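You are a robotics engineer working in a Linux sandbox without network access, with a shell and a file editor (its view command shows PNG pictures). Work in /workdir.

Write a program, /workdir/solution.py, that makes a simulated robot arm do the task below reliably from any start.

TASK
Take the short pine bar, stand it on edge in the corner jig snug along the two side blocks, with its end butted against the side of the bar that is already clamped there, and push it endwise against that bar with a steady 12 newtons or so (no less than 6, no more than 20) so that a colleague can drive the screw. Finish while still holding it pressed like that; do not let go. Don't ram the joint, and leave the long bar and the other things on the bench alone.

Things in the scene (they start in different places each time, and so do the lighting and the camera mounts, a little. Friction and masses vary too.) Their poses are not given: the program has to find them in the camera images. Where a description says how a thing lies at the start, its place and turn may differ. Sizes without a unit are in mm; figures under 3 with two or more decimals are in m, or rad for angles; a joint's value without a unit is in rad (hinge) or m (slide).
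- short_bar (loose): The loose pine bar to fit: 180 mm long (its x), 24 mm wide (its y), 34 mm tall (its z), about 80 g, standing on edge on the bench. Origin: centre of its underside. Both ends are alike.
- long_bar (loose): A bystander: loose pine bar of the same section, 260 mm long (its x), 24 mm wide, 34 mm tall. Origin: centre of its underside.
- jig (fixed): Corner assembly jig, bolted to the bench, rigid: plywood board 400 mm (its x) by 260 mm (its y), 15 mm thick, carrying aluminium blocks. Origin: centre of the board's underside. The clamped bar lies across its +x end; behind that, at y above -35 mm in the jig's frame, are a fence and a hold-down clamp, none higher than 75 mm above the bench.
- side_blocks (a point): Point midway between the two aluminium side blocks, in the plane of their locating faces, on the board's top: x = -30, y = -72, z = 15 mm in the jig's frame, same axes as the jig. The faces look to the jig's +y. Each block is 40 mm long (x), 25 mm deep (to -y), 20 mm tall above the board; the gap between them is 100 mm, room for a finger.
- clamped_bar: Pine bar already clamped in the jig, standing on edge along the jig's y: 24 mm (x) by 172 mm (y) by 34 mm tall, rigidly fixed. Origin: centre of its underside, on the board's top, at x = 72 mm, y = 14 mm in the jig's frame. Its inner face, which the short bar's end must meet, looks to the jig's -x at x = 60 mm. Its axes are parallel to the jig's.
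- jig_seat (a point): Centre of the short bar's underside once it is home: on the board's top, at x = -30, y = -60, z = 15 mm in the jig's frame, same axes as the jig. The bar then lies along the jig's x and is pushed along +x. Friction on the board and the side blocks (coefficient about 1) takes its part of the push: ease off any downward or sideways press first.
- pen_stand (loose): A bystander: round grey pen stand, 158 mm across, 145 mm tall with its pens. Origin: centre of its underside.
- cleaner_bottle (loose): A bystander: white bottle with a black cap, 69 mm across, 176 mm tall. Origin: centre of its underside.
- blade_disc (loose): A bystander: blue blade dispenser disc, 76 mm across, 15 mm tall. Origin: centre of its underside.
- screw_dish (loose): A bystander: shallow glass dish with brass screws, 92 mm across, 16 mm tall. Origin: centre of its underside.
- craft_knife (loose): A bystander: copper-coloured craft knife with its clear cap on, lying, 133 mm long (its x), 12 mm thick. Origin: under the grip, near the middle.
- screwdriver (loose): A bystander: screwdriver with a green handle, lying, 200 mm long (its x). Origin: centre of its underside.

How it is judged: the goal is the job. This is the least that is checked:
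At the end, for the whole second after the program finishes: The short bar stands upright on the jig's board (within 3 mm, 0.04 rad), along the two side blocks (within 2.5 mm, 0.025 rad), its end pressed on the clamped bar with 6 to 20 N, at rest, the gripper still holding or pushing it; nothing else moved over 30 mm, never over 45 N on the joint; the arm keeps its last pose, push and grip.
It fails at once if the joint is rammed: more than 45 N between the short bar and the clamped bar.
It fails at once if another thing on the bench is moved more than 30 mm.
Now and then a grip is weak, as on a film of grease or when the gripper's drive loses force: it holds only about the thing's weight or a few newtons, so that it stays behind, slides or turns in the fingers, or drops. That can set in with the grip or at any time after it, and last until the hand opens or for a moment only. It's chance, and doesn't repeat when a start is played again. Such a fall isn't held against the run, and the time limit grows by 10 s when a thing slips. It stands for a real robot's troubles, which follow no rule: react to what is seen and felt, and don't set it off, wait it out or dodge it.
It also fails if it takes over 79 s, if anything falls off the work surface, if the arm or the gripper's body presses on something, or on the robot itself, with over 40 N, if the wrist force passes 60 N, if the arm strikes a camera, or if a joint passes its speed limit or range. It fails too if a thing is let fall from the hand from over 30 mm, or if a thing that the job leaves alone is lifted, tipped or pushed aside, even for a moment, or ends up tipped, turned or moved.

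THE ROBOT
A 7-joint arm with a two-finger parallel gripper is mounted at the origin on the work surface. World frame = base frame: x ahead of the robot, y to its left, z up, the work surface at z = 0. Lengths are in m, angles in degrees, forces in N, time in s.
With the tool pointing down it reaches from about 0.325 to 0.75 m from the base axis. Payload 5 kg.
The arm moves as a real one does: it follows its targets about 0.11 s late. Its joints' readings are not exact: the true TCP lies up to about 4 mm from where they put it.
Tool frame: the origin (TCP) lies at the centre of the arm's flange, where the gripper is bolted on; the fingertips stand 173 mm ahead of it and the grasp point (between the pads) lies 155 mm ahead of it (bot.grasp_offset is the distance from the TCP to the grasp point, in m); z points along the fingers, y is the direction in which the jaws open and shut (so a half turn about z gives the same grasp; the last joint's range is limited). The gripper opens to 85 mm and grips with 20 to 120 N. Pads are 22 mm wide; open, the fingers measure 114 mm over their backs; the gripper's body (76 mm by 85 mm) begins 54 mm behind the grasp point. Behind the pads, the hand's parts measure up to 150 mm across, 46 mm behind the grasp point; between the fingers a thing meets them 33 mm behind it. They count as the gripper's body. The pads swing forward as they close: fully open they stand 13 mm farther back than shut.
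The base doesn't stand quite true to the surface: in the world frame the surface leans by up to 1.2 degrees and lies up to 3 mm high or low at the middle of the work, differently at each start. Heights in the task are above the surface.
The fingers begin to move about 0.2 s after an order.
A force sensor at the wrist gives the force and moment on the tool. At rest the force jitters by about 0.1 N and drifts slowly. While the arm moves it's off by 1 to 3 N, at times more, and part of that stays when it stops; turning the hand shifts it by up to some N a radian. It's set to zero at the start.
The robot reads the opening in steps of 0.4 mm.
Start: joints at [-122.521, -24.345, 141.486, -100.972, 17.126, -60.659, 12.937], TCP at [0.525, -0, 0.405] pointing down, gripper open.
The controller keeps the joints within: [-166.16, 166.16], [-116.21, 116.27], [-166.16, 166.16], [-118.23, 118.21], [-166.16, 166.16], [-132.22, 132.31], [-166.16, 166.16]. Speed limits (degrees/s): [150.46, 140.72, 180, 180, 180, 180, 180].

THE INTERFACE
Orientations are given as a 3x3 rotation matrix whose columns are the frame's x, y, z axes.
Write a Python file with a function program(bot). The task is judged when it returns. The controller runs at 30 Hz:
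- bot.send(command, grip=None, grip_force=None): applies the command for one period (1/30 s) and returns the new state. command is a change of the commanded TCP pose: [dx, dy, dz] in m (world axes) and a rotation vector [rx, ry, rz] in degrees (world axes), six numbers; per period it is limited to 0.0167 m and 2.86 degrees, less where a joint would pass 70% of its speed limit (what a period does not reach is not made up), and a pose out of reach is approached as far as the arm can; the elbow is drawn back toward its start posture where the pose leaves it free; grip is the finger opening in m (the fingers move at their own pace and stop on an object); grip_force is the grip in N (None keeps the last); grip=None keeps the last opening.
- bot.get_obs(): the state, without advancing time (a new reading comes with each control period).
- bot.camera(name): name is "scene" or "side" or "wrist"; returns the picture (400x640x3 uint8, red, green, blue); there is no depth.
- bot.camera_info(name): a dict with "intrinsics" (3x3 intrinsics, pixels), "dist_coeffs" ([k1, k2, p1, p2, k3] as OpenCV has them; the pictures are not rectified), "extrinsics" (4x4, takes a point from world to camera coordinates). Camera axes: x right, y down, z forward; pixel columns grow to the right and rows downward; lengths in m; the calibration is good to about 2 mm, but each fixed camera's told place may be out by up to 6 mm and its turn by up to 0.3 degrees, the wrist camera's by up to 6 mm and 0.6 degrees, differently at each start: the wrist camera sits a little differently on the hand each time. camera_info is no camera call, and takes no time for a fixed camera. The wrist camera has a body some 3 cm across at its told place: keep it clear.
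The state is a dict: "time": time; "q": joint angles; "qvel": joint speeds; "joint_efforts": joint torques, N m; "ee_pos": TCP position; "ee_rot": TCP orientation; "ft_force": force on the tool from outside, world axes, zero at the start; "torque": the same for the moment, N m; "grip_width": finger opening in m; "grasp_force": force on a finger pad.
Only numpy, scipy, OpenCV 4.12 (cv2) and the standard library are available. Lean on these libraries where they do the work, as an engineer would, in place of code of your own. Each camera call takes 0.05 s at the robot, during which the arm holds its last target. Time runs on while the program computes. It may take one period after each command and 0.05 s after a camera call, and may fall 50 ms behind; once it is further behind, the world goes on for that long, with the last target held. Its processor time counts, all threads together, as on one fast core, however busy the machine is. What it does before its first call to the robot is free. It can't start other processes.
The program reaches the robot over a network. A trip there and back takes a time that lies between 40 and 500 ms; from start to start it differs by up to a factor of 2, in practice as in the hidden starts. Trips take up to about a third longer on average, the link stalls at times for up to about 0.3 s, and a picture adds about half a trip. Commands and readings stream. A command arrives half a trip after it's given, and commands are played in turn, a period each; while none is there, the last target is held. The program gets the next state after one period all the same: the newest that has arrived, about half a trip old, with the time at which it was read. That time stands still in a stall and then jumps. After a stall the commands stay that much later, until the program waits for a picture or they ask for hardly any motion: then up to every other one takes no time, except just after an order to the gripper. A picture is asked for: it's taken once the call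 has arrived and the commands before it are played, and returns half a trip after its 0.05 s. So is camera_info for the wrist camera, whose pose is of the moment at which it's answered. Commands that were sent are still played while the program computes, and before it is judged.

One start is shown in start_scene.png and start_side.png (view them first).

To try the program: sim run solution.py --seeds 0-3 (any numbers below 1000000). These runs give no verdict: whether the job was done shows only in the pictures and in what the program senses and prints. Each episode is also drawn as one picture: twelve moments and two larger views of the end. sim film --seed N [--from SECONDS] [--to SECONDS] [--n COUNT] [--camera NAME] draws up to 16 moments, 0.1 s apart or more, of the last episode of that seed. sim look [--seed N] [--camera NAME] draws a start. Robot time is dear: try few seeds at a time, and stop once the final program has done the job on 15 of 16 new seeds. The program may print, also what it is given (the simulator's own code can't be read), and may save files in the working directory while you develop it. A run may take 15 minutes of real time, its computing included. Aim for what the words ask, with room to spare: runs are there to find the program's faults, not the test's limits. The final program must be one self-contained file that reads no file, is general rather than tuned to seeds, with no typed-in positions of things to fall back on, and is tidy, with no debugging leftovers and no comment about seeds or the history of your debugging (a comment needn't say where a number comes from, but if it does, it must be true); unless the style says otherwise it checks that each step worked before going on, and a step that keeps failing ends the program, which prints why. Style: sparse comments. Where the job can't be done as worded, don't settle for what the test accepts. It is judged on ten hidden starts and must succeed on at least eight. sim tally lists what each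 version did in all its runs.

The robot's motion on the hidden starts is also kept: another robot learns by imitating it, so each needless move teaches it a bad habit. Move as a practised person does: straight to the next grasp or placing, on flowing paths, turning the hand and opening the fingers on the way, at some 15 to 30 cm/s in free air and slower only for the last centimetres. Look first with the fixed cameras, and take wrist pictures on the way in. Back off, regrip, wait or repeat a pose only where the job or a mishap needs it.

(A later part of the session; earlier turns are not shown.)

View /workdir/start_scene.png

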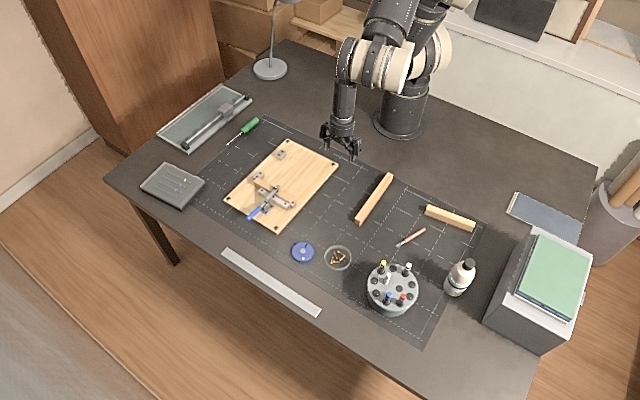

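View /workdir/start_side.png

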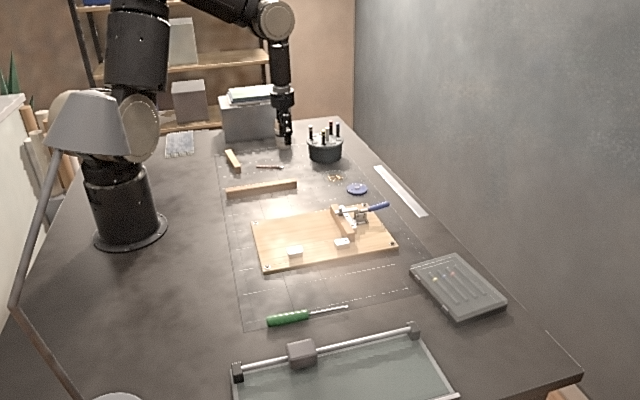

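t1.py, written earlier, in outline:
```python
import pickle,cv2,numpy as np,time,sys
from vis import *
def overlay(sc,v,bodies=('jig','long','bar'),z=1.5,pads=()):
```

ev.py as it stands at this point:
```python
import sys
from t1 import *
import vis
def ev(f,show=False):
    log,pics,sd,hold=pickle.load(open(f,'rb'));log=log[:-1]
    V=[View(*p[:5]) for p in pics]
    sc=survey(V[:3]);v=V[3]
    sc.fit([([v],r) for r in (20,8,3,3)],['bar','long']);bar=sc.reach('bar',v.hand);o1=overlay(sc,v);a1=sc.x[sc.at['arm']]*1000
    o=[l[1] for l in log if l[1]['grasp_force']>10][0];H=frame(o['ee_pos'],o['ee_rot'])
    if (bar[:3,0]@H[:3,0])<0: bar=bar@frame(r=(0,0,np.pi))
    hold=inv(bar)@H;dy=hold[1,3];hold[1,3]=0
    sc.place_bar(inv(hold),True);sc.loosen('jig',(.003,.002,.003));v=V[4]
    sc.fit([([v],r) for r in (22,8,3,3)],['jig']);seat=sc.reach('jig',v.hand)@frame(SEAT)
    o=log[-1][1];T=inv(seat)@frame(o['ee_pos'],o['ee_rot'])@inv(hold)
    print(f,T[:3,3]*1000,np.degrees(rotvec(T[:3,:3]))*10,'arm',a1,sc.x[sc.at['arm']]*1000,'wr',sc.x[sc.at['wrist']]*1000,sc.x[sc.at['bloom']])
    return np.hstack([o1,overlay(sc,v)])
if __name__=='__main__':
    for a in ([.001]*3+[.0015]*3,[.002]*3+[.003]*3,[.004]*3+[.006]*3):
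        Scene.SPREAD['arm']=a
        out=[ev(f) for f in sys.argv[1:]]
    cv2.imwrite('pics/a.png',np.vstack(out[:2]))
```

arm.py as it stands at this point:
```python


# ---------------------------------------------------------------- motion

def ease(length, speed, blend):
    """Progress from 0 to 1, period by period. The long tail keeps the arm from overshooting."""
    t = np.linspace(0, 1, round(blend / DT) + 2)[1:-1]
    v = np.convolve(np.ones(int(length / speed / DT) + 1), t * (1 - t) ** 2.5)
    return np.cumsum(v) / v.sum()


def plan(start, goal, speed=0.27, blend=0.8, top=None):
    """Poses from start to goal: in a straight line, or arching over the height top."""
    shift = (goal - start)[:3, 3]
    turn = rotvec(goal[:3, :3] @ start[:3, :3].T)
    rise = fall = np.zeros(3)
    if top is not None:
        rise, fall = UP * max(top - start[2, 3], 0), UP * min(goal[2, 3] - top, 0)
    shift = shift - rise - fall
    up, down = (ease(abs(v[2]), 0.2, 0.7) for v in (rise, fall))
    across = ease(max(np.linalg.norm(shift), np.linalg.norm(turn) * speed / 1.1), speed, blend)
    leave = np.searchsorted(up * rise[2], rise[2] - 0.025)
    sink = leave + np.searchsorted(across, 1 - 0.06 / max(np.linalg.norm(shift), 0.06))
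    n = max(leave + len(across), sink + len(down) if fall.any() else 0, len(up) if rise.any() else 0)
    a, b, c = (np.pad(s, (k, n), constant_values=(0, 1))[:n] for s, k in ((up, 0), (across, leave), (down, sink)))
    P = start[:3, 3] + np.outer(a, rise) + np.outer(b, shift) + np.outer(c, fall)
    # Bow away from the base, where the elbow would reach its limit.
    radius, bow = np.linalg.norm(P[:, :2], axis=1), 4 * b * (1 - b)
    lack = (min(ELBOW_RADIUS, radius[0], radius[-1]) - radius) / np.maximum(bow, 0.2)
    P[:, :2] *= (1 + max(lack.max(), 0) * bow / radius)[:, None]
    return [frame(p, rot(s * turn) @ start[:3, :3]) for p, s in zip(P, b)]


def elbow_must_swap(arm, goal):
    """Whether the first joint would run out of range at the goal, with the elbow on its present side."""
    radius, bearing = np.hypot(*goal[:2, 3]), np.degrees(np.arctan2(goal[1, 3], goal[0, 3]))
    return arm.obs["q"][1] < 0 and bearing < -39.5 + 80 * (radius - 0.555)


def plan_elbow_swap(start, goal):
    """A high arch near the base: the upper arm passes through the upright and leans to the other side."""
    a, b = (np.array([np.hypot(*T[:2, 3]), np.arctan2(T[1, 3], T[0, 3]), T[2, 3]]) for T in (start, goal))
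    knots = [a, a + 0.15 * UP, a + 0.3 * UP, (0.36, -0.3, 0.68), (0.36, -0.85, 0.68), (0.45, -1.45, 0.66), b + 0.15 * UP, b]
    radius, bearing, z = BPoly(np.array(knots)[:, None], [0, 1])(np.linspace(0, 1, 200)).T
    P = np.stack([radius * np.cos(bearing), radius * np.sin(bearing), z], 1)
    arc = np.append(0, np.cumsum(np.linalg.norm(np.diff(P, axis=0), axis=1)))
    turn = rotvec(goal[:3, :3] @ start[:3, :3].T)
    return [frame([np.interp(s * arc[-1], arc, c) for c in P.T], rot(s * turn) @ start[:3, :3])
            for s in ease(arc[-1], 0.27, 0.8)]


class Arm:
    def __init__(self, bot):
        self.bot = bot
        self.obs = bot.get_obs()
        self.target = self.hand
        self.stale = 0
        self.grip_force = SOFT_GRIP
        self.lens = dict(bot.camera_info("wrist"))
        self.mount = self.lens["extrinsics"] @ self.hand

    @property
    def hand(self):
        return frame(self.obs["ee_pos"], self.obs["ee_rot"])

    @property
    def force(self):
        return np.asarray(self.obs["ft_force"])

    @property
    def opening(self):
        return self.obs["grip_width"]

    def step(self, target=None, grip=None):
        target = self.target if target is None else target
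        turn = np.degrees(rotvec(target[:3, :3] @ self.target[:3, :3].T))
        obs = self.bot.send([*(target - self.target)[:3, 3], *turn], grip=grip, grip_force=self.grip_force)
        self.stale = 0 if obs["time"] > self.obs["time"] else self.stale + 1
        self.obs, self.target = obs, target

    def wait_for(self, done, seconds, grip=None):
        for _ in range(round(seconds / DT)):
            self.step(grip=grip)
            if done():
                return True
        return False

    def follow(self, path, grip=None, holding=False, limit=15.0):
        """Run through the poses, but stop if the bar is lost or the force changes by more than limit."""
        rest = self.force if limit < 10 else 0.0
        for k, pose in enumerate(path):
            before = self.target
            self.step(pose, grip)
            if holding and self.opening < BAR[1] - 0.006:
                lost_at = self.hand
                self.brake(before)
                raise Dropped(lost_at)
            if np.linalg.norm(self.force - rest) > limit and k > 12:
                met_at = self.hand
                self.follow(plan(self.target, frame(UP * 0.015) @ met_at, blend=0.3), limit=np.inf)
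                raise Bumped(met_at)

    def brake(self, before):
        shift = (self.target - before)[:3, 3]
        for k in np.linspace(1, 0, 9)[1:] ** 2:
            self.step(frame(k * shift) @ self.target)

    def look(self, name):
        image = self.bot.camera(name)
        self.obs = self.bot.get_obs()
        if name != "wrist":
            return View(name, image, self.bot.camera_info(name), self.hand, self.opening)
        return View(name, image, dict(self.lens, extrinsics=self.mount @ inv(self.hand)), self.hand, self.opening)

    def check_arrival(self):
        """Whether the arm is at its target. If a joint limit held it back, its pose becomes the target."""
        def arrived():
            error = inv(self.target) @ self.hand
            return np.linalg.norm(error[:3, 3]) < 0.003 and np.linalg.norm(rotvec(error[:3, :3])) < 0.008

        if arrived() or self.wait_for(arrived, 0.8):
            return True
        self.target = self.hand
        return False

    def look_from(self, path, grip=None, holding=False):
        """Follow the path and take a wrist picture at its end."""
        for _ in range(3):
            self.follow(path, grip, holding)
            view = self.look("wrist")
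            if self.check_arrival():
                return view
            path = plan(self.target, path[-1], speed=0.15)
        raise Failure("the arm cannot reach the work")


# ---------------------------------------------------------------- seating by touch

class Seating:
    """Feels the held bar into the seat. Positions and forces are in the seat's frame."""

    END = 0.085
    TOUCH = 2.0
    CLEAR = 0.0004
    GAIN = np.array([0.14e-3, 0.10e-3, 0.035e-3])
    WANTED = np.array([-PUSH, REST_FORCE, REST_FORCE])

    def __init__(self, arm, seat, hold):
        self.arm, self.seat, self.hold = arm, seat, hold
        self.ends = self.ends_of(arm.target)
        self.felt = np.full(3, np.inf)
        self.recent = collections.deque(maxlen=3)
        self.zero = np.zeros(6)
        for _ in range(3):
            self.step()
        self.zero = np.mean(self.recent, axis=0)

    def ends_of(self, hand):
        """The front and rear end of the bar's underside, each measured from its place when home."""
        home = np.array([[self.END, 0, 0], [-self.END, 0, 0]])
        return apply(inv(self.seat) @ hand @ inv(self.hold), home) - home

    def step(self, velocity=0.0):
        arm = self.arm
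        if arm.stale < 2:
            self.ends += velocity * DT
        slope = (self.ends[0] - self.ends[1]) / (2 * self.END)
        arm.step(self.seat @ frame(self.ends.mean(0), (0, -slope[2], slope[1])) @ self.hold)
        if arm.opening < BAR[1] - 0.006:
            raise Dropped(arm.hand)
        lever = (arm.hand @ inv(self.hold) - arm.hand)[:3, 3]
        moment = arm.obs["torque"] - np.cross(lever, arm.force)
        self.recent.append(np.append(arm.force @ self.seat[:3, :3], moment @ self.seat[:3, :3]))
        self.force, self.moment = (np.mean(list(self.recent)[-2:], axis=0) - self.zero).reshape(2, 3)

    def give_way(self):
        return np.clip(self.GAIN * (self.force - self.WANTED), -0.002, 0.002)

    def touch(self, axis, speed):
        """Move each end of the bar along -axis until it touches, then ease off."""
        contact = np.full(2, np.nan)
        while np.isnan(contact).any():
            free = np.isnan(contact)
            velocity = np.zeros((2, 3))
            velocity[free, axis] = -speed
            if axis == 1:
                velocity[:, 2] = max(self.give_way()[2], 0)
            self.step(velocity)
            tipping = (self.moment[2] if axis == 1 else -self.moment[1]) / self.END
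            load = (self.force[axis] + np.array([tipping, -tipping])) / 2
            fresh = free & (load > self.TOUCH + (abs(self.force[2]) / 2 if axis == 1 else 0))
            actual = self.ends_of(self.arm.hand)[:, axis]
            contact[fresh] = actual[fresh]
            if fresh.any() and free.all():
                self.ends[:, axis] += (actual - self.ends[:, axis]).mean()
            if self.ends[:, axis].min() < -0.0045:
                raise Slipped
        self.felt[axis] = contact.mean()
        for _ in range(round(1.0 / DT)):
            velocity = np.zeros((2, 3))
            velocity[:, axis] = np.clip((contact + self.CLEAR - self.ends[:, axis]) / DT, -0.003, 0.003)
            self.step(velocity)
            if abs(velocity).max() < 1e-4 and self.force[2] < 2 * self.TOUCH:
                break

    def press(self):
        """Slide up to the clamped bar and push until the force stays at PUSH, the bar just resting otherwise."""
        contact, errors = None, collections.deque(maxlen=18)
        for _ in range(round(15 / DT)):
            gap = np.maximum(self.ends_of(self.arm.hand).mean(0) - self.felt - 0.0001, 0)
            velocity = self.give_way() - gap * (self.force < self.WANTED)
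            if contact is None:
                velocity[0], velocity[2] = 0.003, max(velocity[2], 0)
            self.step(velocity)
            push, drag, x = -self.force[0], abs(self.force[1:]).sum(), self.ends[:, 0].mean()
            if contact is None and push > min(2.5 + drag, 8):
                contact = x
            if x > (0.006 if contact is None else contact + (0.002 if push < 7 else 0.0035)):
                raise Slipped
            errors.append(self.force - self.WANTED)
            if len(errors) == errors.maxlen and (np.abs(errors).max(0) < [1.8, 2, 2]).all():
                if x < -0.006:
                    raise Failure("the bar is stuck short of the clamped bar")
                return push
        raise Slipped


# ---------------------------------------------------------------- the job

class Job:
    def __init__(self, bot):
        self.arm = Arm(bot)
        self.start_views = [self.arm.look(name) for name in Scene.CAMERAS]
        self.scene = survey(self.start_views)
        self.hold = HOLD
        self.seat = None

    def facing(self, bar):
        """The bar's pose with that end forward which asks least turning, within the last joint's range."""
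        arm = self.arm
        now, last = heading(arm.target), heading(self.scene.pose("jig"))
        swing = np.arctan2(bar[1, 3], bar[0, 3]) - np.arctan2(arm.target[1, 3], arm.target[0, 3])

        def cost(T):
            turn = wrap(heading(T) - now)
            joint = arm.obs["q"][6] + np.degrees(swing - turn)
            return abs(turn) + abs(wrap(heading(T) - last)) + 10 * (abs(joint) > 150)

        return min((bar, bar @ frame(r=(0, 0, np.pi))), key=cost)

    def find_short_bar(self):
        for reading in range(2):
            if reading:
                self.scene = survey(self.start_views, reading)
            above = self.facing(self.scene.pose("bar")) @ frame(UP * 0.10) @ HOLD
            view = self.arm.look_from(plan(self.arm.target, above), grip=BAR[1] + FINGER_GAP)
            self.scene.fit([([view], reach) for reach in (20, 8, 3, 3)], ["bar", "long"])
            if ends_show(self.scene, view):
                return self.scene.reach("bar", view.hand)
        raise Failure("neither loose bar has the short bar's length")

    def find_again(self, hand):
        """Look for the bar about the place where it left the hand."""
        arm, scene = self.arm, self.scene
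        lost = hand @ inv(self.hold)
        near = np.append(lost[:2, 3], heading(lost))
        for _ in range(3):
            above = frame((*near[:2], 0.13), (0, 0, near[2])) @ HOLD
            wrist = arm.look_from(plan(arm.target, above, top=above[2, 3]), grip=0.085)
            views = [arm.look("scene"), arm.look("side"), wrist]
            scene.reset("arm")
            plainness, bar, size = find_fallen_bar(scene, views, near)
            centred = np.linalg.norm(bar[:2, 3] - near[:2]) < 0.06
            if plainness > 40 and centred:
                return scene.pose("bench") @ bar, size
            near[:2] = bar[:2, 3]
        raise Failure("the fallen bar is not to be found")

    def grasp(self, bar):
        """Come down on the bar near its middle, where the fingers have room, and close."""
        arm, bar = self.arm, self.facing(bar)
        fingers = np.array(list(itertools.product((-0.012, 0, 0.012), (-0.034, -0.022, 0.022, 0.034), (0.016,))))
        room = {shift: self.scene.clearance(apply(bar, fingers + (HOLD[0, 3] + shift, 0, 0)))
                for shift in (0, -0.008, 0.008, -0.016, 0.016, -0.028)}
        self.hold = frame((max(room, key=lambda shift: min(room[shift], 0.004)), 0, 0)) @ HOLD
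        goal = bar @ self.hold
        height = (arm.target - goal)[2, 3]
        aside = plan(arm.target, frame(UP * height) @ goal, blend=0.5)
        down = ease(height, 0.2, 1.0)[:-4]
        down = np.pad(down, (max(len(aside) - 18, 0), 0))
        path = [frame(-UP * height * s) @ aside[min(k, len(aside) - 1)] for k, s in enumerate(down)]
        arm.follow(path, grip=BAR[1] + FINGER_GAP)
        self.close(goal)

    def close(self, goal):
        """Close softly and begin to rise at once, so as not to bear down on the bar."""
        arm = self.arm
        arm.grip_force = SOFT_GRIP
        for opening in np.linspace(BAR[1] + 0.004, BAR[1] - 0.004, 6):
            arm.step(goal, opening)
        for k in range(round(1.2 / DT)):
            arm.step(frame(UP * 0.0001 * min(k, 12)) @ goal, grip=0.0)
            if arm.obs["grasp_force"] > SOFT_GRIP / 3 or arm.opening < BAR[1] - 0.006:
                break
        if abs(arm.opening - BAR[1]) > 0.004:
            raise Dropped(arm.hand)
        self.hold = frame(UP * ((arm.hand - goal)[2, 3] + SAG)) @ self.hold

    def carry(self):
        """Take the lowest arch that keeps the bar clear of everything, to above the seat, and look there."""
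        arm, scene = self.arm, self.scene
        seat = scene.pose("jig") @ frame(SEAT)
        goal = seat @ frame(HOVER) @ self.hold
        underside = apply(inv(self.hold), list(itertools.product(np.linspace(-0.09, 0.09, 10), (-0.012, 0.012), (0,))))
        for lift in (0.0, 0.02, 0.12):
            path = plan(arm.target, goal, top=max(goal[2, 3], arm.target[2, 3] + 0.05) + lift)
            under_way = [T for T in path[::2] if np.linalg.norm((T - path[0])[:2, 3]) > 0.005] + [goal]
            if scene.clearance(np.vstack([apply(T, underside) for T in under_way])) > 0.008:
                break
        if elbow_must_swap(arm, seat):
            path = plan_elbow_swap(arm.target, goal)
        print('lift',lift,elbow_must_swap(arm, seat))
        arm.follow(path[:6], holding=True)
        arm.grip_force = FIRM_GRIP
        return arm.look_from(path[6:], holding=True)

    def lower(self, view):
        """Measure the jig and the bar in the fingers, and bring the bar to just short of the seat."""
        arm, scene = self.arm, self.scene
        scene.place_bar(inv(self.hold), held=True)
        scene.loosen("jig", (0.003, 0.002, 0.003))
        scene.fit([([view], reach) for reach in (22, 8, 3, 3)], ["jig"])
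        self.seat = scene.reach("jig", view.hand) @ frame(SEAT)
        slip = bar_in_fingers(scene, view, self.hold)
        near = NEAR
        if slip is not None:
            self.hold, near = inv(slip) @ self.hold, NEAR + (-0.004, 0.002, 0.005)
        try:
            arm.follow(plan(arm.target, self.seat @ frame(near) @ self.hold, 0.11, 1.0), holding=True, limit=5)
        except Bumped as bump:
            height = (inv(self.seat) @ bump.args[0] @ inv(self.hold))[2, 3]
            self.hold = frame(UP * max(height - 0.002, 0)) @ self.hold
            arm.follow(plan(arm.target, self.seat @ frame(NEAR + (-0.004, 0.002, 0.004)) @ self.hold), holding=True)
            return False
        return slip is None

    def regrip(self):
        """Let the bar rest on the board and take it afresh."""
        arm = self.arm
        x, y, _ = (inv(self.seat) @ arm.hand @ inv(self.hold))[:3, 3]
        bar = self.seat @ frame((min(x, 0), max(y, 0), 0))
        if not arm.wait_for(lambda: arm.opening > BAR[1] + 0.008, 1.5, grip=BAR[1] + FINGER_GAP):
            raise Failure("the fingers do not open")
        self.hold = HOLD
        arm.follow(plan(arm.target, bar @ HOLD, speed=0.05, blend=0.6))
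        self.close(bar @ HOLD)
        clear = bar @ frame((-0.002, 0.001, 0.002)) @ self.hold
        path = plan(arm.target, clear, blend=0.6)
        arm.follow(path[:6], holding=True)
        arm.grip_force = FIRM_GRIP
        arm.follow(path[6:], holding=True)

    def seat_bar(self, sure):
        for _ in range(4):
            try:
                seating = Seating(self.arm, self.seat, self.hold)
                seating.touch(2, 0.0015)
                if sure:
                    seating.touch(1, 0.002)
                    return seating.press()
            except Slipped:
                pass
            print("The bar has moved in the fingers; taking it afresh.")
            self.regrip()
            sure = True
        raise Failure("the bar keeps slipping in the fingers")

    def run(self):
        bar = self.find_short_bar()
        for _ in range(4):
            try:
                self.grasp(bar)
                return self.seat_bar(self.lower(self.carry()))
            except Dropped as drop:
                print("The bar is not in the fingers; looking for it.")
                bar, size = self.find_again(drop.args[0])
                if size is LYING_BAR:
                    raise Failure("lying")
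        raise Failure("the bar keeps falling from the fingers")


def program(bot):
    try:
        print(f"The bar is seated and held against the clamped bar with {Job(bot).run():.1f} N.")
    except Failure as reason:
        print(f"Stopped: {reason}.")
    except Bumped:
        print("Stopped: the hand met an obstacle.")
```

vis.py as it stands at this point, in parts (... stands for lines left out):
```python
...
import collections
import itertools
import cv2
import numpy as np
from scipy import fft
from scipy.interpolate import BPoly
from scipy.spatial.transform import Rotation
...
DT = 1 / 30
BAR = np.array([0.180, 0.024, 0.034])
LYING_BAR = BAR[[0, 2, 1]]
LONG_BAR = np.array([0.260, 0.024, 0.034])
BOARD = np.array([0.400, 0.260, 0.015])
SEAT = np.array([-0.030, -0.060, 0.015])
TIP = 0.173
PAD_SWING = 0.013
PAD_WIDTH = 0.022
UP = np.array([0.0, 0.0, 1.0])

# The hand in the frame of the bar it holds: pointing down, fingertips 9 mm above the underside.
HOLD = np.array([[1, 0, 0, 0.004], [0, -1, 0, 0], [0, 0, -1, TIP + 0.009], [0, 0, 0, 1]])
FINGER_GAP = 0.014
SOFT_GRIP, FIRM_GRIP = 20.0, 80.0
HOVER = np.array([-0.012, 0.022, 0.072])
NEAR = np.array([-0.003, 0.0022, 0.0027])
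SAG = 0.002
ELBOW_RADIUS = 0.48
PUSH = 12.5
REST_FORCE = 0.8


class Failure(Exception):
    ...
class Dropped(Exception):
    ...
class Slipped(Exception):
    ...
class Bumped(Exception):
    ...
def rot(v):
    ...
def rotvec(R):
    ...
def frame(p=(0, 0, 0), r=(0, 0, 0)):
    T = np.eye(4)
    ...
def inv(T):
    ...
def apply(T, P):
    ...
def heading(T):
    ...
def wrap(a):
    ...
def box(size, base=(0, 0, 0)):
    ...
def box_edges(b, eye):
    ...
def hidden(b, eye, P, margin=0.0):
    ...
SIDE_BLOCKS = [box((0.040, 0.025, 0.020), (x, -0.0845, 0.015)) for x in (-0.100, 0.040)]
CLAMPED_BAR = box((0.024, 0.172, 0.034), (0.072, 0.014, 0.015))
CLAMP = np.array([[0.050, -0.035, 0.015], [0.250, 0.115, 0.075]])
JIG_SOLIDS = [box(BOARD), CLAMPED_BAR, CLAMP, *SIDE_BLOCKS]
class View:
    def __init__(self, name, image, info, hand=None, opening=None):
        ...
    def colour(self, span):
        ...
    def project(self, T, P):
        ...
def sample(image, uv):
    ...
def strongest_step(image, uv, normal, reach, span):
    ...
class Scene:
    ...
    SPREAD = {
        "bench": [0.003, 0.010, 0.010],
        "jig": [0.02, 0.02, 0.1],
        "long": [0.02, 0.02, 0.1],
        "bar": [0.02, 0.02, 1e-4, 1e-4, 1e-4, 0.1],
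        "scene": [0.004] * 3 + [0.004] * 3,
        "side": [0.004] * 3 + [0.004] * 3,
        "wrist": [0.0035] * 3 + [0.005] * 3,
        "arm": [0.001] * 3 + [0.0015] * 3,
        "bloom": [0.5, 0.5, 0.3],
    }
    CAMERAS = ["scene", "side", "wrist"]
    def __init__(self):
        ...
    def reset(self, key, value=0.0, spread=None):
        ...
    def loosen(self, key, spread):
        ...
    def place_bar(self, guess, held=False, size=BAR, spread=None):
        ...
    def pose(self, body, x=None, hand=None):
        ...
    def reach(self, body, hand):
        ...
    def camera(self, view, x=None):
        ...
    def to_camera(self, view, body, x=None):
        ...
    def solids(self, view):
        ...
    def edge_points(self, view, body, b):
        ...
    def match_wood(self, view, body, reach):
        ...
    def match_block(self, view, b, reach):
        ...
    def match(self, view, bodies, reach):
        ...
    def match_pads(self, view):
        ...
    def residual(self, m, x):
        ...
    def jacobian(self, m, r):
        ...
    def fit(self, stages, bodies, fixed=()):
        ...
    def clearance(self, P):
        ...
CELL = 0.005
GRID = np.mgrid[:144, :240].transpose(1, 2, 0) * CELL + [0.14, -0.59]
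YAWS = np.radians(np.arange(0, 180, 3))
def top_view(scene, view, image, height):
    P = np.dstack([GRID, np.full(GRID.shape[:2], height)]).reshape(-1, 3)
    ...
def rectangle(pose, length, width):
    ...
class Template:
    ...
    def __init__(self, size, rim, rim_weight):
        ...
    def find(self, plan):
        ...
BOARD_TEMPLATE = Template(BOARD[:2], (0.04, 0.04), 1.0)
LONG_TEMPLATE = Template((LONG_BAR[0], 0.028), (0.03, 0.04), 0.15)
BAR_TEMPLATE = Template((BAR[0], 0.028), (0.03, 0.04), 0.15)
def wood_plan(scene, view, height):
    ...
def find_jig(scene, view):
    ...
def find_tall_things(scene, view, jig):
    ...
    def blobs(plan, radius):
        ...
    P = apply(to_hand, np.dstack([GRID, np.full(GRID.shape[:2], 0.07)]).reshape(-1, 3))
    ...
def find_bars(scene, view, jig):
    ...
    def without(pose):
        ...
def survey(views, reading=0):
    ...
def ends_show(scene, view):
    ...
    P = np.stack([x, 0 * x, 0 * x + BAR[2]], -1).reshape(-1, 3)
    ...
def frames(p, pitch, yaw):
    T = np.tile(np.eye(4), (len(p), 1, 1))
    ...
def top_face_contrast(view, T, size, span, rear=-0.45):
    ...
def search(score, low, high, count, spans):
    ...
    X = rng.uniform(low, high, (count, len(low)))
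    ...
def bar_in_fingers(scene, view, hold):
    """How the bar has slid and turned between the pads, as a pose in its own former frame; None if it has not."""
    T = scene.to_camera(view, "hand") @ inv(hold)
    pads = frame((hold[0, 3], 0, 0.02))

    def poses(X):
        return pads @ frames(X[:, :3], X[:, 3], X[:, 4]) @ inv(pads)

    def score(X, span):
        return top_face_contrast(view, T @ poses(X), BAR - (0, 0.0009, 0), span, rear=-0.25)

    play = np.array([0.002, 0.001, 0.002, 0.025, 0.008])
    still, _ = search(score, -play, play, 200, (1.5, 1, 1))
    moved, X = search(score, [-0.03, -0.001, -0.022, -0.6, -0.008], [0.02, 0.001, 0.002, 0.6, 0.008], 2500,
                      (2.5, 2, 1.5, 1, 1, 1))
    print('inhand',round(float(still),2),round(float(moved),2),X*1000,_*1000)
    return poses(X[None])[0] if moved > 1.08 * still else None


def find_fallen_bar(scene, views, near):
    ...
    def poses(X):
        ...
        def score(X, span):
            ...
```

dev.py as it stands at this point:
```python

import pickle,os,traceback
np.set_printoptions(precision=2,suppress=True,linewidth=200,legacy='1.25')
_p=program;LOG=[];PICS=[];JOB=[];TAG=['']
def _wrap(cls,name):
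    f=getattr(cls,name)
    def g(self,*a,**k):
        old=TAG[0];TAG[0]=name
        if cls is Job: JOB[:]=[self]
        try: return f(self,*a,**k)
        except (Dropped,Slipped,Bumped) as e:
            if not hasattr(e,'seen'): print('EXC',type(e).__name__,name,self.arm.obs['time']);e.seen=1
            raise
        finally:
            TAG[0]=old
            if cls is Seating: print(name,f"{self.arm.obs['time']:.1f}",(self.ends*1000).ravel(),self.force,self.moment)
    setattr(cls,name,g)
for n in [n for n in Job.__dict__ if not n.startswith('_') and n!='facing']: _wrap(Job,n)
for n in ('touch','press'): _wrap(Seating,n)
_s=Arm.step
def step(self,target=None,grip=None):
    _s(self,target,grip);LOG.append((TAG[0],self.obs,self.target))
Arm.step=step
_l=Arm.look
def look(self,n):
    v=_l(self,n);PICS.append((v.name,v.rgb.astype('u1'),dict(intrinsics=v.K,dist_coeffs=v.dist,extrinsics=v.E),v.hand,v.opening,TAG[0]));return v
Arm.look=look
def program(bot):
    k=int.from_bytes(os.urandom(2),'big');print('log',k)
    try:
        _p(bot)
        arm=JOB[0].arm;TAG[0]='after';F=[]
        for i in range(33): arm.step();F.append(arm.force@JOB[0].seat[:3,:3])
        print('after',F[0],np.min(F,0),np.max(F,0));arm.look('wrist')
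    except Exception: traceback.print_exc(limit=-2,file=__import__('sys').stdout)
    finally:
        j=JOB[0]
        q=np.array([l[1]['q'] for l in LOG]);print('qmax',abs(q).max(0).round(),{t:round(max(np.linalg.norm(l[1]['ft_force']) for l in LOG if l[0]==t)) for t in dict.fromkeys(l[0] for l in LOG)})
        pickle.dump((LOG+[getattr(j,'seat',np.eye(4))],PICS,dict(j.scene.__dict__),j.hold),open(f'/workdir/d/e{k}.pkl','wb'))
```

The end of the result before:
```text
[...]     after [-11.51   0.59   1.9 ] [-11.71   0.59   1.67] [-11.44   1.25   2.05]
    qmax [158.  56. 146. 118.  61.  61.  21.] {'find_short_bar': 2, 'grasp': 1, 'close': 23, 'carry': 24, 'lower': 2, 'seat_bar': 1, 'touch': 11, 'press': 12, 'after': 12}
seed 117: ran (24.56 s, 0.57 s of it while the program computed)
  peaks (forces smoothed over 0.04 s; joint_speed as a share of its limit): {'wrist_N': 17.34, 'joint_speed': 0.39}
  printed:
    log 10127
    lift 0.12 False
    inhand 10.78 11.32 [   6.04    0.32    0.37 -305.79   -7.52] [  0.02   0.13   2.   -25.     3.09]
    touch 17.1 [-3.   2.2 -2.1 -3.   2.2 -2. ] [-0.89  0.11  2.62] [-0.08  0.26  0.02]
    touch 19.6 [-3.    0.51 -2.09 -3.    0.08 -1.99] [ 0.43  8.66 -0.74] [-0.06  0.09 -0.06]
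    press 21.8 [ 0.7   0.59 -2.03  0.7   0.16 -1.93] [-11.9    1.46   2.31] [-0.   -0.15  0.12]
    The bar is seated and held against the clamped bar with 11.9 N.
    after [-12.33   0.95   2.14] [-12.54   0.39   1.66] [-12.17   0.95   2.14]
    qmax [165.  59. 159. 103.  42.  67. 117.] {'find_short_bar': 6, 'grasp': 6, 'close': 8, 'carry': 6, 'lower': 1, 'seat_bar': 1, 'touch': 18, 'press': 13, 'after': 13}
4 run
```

```bash
cd /workdir; cat > hv.py <<'E'
import sys
from t1 import *
out=[]
for k in sys.argv[1:]:
    log,pics,sd,hold=pickle.load(open(f'd/e{k}.pkl','rb'))
    sc=Scene();sc.__dict__.update(sd);g=[l[2] for l in log[:-1] if l[0]=='close'][0];row=[]
    print(k,g[:3,3]*1000,np.degrees(heading(g)),[((apply(inv(g),[*t[0],0])[:2]*1000).round().tolist(),t[2]) for t in sc.tall if np.linalg.norm(t[0]-g[:2,3])<.3],hold[:3,3]*1000)
    for i in (0,3,4):
        v=View(*pics[i][:5]);im=pics[i][1].copy()
        if i<4:
          for c,r,h in sc.tall:
            a=np.linspace(0,6.28,40)
            for z in (0,.08):
              for u in v.project(sc.camera(v),np.stack([c[0]+(r-.02)*np.cos(a),c[1]+(r-.02)*np.sin(a),0*a+z],1)): cv2.circle(im,tuple(int(x) for x in u),1,(255,0,0))
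        row.append(im[...,::-1])
    out.append(np.hstack(row))
cv2.imwrite('pics/a.png',np.vstack(out))
E
python3 hv.py 59904 60485 2690 10127; python3 ev.py d/e10127.pkl 2>&1 | tail -3; python3 hv.py 59904 60485 2690 10127 >/dev/null
```

View /workdir/pics/a.png

```text
59904 [568.4 405.9 187.1] 67.55191339566201 [([2.0, 156.0], 0.145), ([157.0, 48.0], 0.176)] [  4.    0.  184.7]
60485 [556.8 285.5 184.8] 91.56362609161181 [([75.0, 135.0], 0.145), ([207.0, 63.0], 0.176)] [  4.    0.  184.4]
2690 [409.7 203.5 174.6] 18.015597307063768 [] [  4.    0.  184.3]
10127 [527.2 339.5 185.8] -78.76982981589443 [([-132.0, -97.0], 0.145), ([15.0, -144.0], 0.176)] [  4.    0.  184.7]
d/e10127.pkl [-0.8  0.2 -0.1] [-0.3  2.2  1.6] arm [-0.3  0.6  0.3 -0.3 -0.2  0.2] [ 0.1  0.3 -0.2 -0.5 -0.1  0.1] wr [-2.  -2.9  5.2 -1.4  4.5 -1.1] [ 0.   0.2 -0.3]
d/e10127.pkl [-0.9  0.1  0.3] [-0.9  1.4  1.6] arm [-0.5  0.7  0.7 -0.4 -0.5  0.8] [ 0.4  0.7 -0.4 -1.3 -0.3  0.4] wr [-1.8 -2.8  5.1 -0.1  3.6 -0.2] [ 0.1  0.2 -0.3]
d/e10127.pkl [-0.9  0.2  1. ] [-1.1  1.2  1.4] arm [-0.6  0.6  1.2 -0.3 -0.9  2.6] [ 0.6  0.9 -0.5 -2.1 -0.7  2.2] wr [-1.6 -2.7  5.1  0.2  2.7  0.3] [ 0.1  0.2 -0.2]
```

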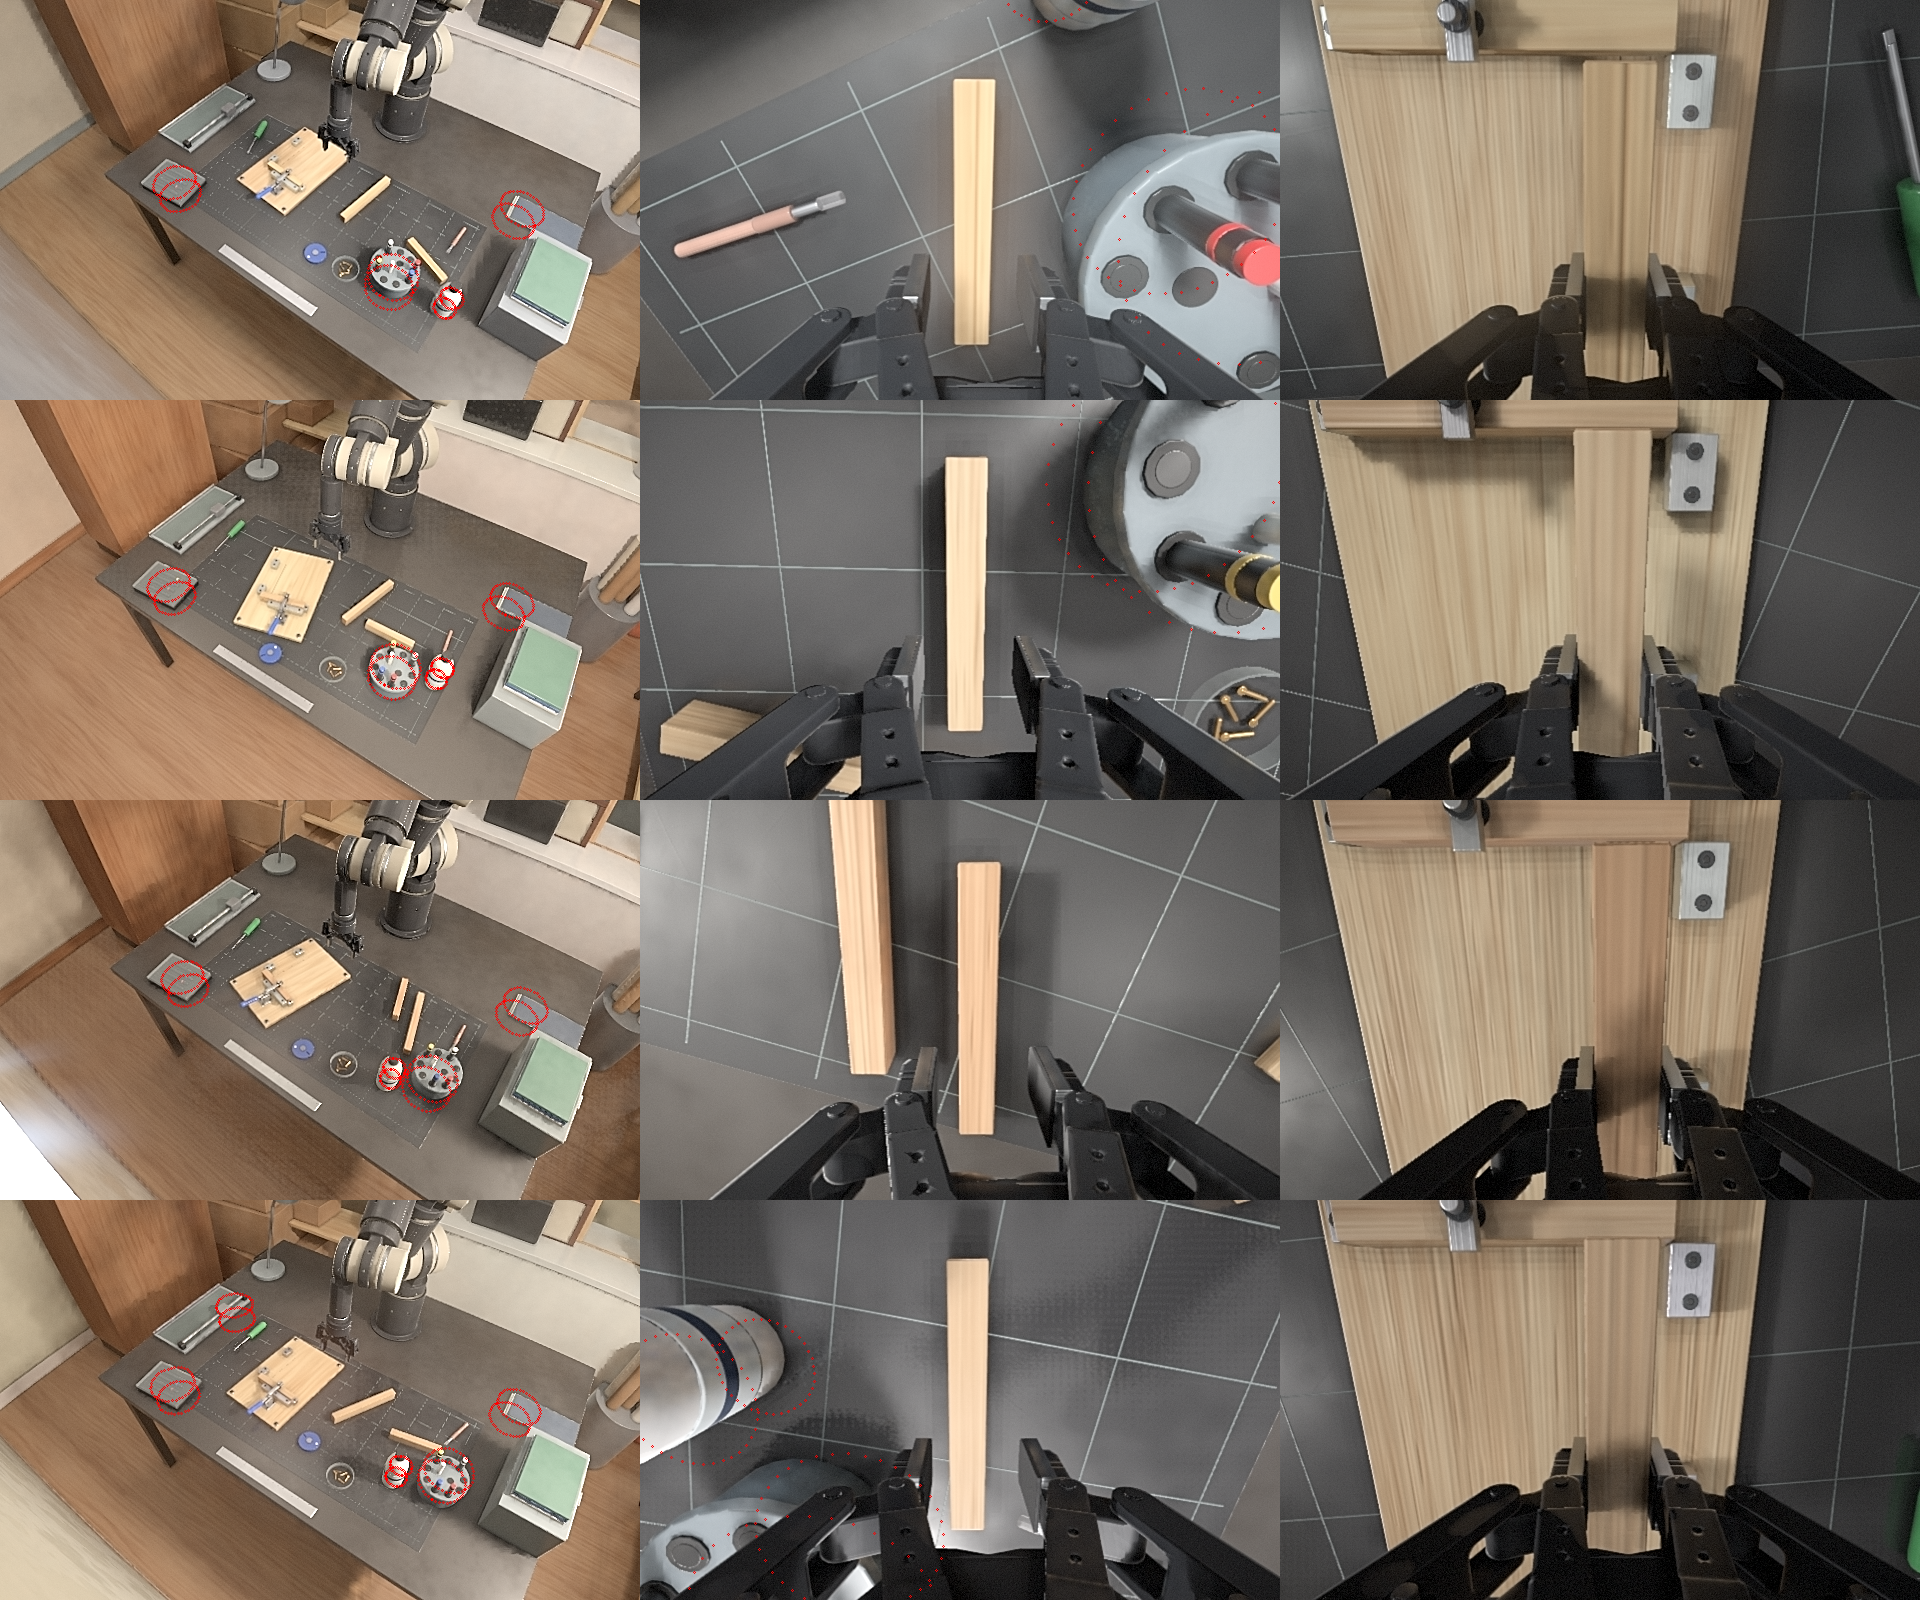

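```bash
cd /workdir; sed -i 's/min() < -0.0045/min() < -0.006/' arm.py; cat > inj.py <<'E'

_done=[]
def once(k):
    if k in _done: return False
    _done.append(k);return True
if MODE[0]=='slip':
    _g=Job.grasp
    def g(self,bar):
        if once('s'):
            bar=self.facing(bar)@frame((MODE[1],0,.02+MODE[2]),(0,MODE[3],0))@frame((0,0,-.02))
        _g(self,bar)
    Job.grasp=g
    _lw=Job.lower
    def lw(self,view):
        self.arm.look('side');self.arm.look('scene');return _lw(self,view)
    Job.lower=lw
if MODE[0]=='drop':
    _st=Arm.step;cnt=[0]
    def st(self,target=None,grip=None):
        if TAG[0]==MODE[2]:
            cnt[0]+=1
            if cnt[0]==MODE[1]: grip=0.028;print('inject',self.obs['time'])
            if cnt[0]==MODE[1]+MODE[3]: grip=0.0
        _st(self,target,grip)
    Arm.step=st
E
cat > mk.sh <<'E'
# name mode seeds
(cat vis.py arm.py dev.py; echo "MODE=$2"; cat inj.py) > $1.py; sim run $1.py --seeds $3 | grep -v -E "drawn|run$"
E
sh mk.sh i1 "('slip',0.0,0.008,0.0)" 14; sh mk.sh i2 "('slip',0.005,0.006,0.2)" 117;  sh mk.sh i3 "('drop',35,'carry',8)" 15,16;
```

```text
seed 14: stopped at 10.01 s: the force at the wrist passed 60 N (10.01 s, 0.7 s of it while the program computed)
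  peaks (forces smoothed over 0.04 s; joint_speed as a share of its limit): {'wrist_N': 61.88, 'joint_speed': 0.27}
  printed:
    log 44845
    lift 0.0 False
    inhand 12.51 13.23 [  0.08  -0.11  -6.61 -41.82  -1.26] [-0.7   0.5  -1.87  0.53 -6.52]
    qmax [161.  59. 162. 101.  32.  61.  45.] {'find_short_bar': 1, 'grasp': 2, 'close': 26, 'carry': 8, 'lower': 2}
seed 117: ran (52.48 s, 0.72 s of it while the program computed)
  peaks (forces smoothed over 0.04 s; joint_speed as a share of its limit): {'wrist_N': 18.81, 'joint_speed': 0.39}
  printed:
    log 42457
    lift 0.12 False
    inhand 10.2 11.83 [   4.13    0.13   -0.72 -240.03   -1.51] [  0.73  -0.23   2.   -17.95  -6.64]
    touch 20.2 [-7.    4.2   5.32 -7.    4.2  -0.17] [ 0.35 -0.07 -0.05] [0.02 0.09 0.  ]
    The bar has moved in the fingers; taking it afresh.
    touch 26.5 [-8.79  5.25 -1.35 -8.79  5.25 -1.41] [-0.33 -0.23  1.72] [-0.03  0.17  0.  ]
    touch 30.4 [-8.79  0.5  -1.35 -8.79  0.22 -1.41] [-0.1   5.55 -0.48] [-0.02 -0.02 -0.1 ]
    EXC Slipped press 35.525
    press 35.5 [ 6.01  0.13 -1.35  6.01 -0.15 -1.41] [0.35 0.33 0.18] [-0.02  0.08  0.02]
    The bar has moved in the fingers; taking it afresh.
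    touch 41.2 [-2.    1.02 -1.31 -2.    1.02 -1.38] [-0.81 -0.22  2.08] [ 0.01 -0.05 -0.  ]
    touch 42.9 [-2.    0.42 -1.31 -2.    0.34 -1.37] [ 0.75  6.27 -0.2 ] [ 0.01  0.04 -0.04]
    press 49.7 [ 4.82  1.1  -0.94  4.82  1.02 -1.01] [-11.87   1.82   1.52] [ 0.05 -0.25  0.18]
    The bar is seated and held against the clamped bar with 11.9 N.
    after [-12.36   1.52   0.56] [-12.92   1.27   0.56] [-12.36   1.6    1.06]
    qmax [165.  60. 158. 101.  46.  63. 107.] {'find_short_bar': 5, 'grasp': 6, 'close': 19, 'carry': 6, 'lower': 2, 'seat_bar': 2, 'touch': 16, 'regrip': 20, 'press': 15, 'after': 13}
seed 15: ran (14.97 s, 1.92 s of it while the program computed)
  peaks (forces smoothed over 0.04 s; joint_speed as a share of its limit): {'wrist_N': 24.45, 'joint_speed': 0.35}
  printed:
    log 37474
    lift 0.0 False
    inject 6.8917
    EXC Dropped carry 8.025
    The bar is not in the fingers; looking for it.
    fallen [(65.4, array([529.45, -61.26,   0.  ]), array([  0.  ,   0.  , -24.42])), (90.3, array([524.95, -57.73,   0.  ]), array([  0.  ,   0.  , -24.72]))]
    fallen [(72.6, array([528.25, -64.73,   0.  ]), array([  0.  ,   0.  , -24.85])), (106.6, array([525.16, -57.67,   0.  ]), array([  0.  ,   0.  , -24.68]))]
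    Stopped: lying.
    Traceback (most recent call last):
      File "/workdir/i3.py", line 1013, in program
        for i in range(33): arm.step();F.append(arm.force@JOB[0].seat[:3,:3])
                                                          ~~~~~~~~~~~^^^^^^^
    TypeError: 'NoneType' object is not subscriptable
    qmax [164.  55. 155. 113.  61.  61.  76.] {'find_short_bar': 3, 'grasp': 3, 'close': 26, 'carry': 26, 'find_again': 2, 'after': 1}
seed 16: ran (12.11 s, 1.59 s of it while the program computed)
  peaks (forces smoothed over 0.04 s; joint_speed as a share of its limit): {'wrist_N': 22.74, 'joint_speed': 0.26}
  printed:
    log 50285
    lift 0.0 False
    inject 6.3667
    EXC Dropped carry 7.5167
    The bar is not in the fingers; looking for it.
    fallen [(60.7, array([470.12, -13.28,   0.  ]), array([ 0.  ,  0.  , -2.61])), (92.7, array([470.63,  -9.63,   0.  ]), array([ 0.  ,  0.  , -2.27]))]
    Stopped: lying.
    Traceback (most recent call last):
      File "/workdir/i3.py", line 1013, in program
        for i in range(33): arm.step();F.append(arm.force@JOB[0].seat[:3,:3])
                                                          ~~~~~~~~~~~^^^^^^^
    TypeError: 'NoneType' object is not subscriptable
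    qmax [137.  46. 155. 118.  42.  61.  23.] {'find_short_bar': 2, 'grasp': 1, 'close': 20, 'carry': 24, 'find_again': 2, 'after': 0}
```

```bash
cd /workdir; python3 - <<'E'
s=open('vis.py').read()
s=s.replace("SOFT_GRIP, FIRM_GRIP = 20.0, 80.0","GRIP_FORCE = 24.0").replace("SAG = 0.002","SAG = 0.001")
s=s.replace('''    return poses(X[None])[0] if moved > 1.08 * still else None
''','''    if moved > 1.1 * still:
        return poses(X[None])[0]
    # A straight slide changes the picture little, and its apparent turn means nothing.
    return frame((X[0], 0, X[2])) if moved > 1.02 * still and X[2] < -0.0035 else None
''')
open('vis.py','w').write(s)
s=open('arm.py').read()
s=s.replace("grip_force=self.grip_force","grip_force=GRIP_FORCE").replace("        self.grip_force = SOFT_GRIP\n","").replace("        arm.grip_force = SOFT_GRIP\n","").replace("SOFT_GRIP","GRIP_FORCE")
s=s.replace('''        arm.follow(path[:6], holding=True)
        arm.grip_force = FIRM_GRIP
        return arm.look_from(path[6:], holding=True)''','''        return arm.look_from(path, holding=True)''')
s=s.replace('''        path = plan(arm.target, clear, blend=0.6)
        arm.follow(path[:6], holding=True)
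        arm.grip_force = FIRM_GRIP
        arm.follow(path[6:], holding=True)
''','''        arm.follow(plan(arm.target, clear, blend=0.6), holding=True)
''').replace("frame((-0.002, 0.001, 0.002))","frame((0, 0.0005, 0.002))")
s=s.replace("(0.006 if contact is None","(0.010 if contact is None").replace("if x < -0.006:","if x < -0.010:")
s=s.replace('''    def find_again(self, hand):
        """Look for the bar about the place where it left the hand."""
        arm, scene = self.arm, self.scene
        lost = hand @ inv(self.hold)
''','''    def find_again(self, lost):
        """Look for the bar about the pose where it was last known."""
        arm, scene = self.arm, self.scene
''')
s=s.replace('''    def grasp(self, bar):''','''    def stand_up(self, bar):
        """Roll the lying bar onto its edge: one fingertip lifts its side about the far bottom edge."""
        arm, bar = self.arm, self.facing(bar)
        width, opening = LYING_BAR[1], 0.060
        swept = np.array(list(itertools.product(np.linspace(-0.09, 0.09, 10), (0.025, 0.035, 0.045), (0.004,)))
                         + [(x, y, 0.018) for x in (-0.012, 0.012) for y in (-0.036, -0.026, 0.055, 0.09)])
        side = max((1, -1), key=lambda s: self.scene.clearance(apply(bar, swept * (1, s, 1))))

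        def hand_at(y, z):
            """The hand with its pushing fingertip at y beyond the pivoting edge and z above it."""
            length = TIP - PAD_SWING * (opening / 0.085) ** 2
            return bar @ frame((0, side * (width / 2 + y + opening / 2), z + length), HOLD[:3, :3])

        self.descend(hand_at(-width - 0.005, 0.016), opening)
        arm.follow(plan(arm.target, hand_at(-width + 0.002, 0.016), blend=0.4))
        progress = ease(0.05, 0.04, 0.4)
        angle, up_face = np.radians(72) * progress, 0.016 + 0.005 * progress
        y = 0.002 - width * np.cos(angle) + up_face * np.sin(angle)
        z = width * np.sin(angle) + up_face * np.cos(angle)
        arm.follow([hand_at(*tip) for tip in zip(y, z)])
        return bar @ frame((0, side * (width + BAR[1]) / 2, 0))

    def descend(self, goal, opening):
        """Line up over the goal while starting down, so that the last part is straight."""
        arm = self.arm
        height = (arm.target - goal)[2, 3]
        aside = plan(arm.target, frame(UP * height) @ goal, blend=0.5)
        down = np.pad(ease(height, 0.2, 1.0)[:-4], (max(len(aside) - 18, 0), 0))
        arm.follow([frame(-UP * height * s) @ aside[min(k, len(aside) - 1)] for k, s in enumerate(down)], opening)

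    def recover(self, hand):
        """Find the bar that left the hand, and see that it stands on edge."""
        bar = hand @ inv(self.hold)
        for _ in range(4):
            bar, size = self.find_again(bar)
            if size is BAR:
                return bar
            bar = self.stand_up(bar)
        raise Failure("the fallen bar will not stand on edge")

    def grasp(self, bar):''')
a=s.index("        goal = bar @ self.hold\n");b=s.index("    def close(")
s=s[:a]+'''        self.descend(bar @ self.hold, BAR[1] + FINGER_GAP)
        self.close(bar @ self.hold)

'''+s[b:]
s=s.replace("        arm, bar = self.arm, self.facing(bar)\n        fingers","        bar = self.facing(bar)\n        fingers")
s=s.replace('''                bar, size = self.find_again(drop.args[0])
                if size is LYING_BAR:
                    raise Failure("lying")
''','''                bar = self.recover(drop.args[0])
''')
s=s.replace('"""Close softly and begin','"""Close gently and begin')
open('arm.py','w').write(s)
E
sed -i "s/F.append(arm.force@JOB\[0\].seat\[:3,:3\])/F.append(arm.force@JOB[0].scene.pose('jig')[:3,:3])/; s/getattr(j,'seat',np.eye(4))/j.scene.pose('jig')/" dev.py
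sed -i "s/self.arm.look('side');self.arm.look('scene');//" inj.py
sh mk.sh i1 "('slip',0.0,0.008,0.0)" 14;  sh mk.sh i3 "('drop',35,'carry',8)" 15,16;
```

```text
seed 14: ran (35.12 s, 0.77 s of it while the program computed)
  peaks (forces smoothed over 0.04 s; joint_speed as a share of its limit): {'wrist_N': 20.28, 'joint_speed': 0.27}
  printed:
    log 45672
    lift 0.0 False
    inhand 12.43 13.11 [  0.7   -0.39  -9.4  -72.05   6.18] [-0.79  0.84 -1.26 12.37 -6.36]
    touch 15.7 [-7.    4.2   0.25 -7.    4.2   0.16] [1.24 0.2  3.92] [ 0.03 -0.18  0.02]
    The bar has moved in the fingers; taking it afresh.
    touch 21.1 [-6.99  4.55 -0.68 -6.99  4.55 -0.69] [-0.11  1.01  3.84] [-0.08  0.01  0.  ]
    touch 24.5 [-6.99  0.74 -0.67 -6.99  0.2  -0.68] [0.33 9.99 2.31] [-0.06 -0.03 -0.02]
    press 32.4 [ 3.73  1.82 -0.31  3.73  1.27 -0.32] [-12.51   2.52   2.02] [-0.03 -0.3   0.24]
    The bar is seated and held against the clamped bar with 12.5 N.
    after [-12.32   2.22   1.06] [-12.47   1.9    0.57] [-11.12   2.57   1.09]
    qmax [162.  61. 162. 101.  33.  61.  45.] {'find_short_bar': 1, 'descend': 2, 'close': 19, 'carry': 25, 'lower': 2, 'seat_bar': 1, 'touch': 22, 'regrip': 3, 'press': 14, 'after': 13}
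seed 15: ran (39.08 s, 3.51 s of it while the program computed)
  peaks (forces smoothed over 0.04 s; joint_speed as a share of its limit): {'wrist_N': 24.04, 'joint_speed': 0.34}
  printed:
    log 1419
    lift 0.0 False
    inject 7.1667
    EXC Dropped carry 8.3333
    The bar is not in the fingers; looking for it.
    fallen [(50.6, array([497.68, -51.14,   0.  ]), array([  0.  ,   0.  , -24.77])), (50.5, array([ 455.68, -123.68,   15.  ]), array([  0.  ,   0.  , -15.49]))]
    fallen [(68.1, array([505.97, -29.36,   0.  ]), array([  0. ,   0. , -18.8])), (104.4, array([502.46, -21.28,   0.  ]), array([  0.  ,   0.  , -19.04]))]
    fallen [(71.5, array([509.93, -18.41,   0.  ]), array([  0.  ,   0.  , -19.31])), (105.3, array([505.59, -13.  ,   0.  ]), array([  0.  ,   0.  , -19.22]))]
    fallen [(73.2, array([512.98, -10.1 ,   0.  ]), array([  0.  ,   0.  , -19.48])), (106.6, array([508.53,  -4.58,   0.  ]), array([  0.  ,   0.  , -19.53]))]
    fallen [(71.6, array([516.04,  -1.87,   0.  ]), array([  0.  ,   0.  , -19.71])), (105.9, array([511.46,   3.71,   0.  ]), array([  0.  ,   0.  , -19.79]))]
    Stopped: the fallen bar will not stand on edge.
    after [ 0.14 -0.32  0.55] [-0.05 -0.53  0.1 ] [0.56 0.01 0.86]
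    qmax [164.  55. 159. 113.  61.  61.  76.] {'find_short_bar': 3, 'descend': 3, 'close': 28, 'carry': 25, 'find_again': 3, 'stand_up': 1, 'after': 1}
seed 16: ran (35.88 s, 3.22 s of it while the program computed)
  peaks (forces smoothed over 0.04 s; joint_speed as a share of its limit): {'wrist_N': 28.18, 'joint_speed': 0.55}
  printed:
    log 16492
    lift 0.0 False
    inject 6.225
    EXC Dropped carry 7.2667
    The bar is not in the fingers; looking for it.
    fallen [(65.9, array([445.08,  37.45,   0.  ]), array([0. , 0. , 6.1])), (102.4, array([442.97,  43.3 ,   0.  ]), array([0. , 0. , 6.3]))]
    fallen [(69.8, array([444.82,  30.83,   0.  ]), array([0.  , 0.  , 6.13])), (106.6, array([444.76,  35.97,   0.  ]), array([0.  , 0.  , 6.23]))]
    fallen [(70.4, array([446.01,  23.53,   0.  ]), array([0.  , 0.  , 6.16])), (104.9, array([445.77,  28.63,   0.  ]), array([0. , 0. , 6.1]))]
    fallen [(70.2, array([444.89,  35.41,   0.  ]), array([0.  , 0.  , 5.88])), (107.6, array([445.  ,  39.12,   0.  ]), array([0.  , 0.  , 5.99]))]
    Stopped: the fallen bar will not stand on edge.
    after [0.1  0.04 0.18] [-0.12 -0.26 -0.18] [0.33 0.18 0.24]
    qmax [137.  68. 155. 118.  81.  64.  50.] {'find_short_bar': 2, 'descend': 2, 'close': 29, 'carry': 31, 'find_again': 2, 'stand_up': 1, 'after': 0}
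```

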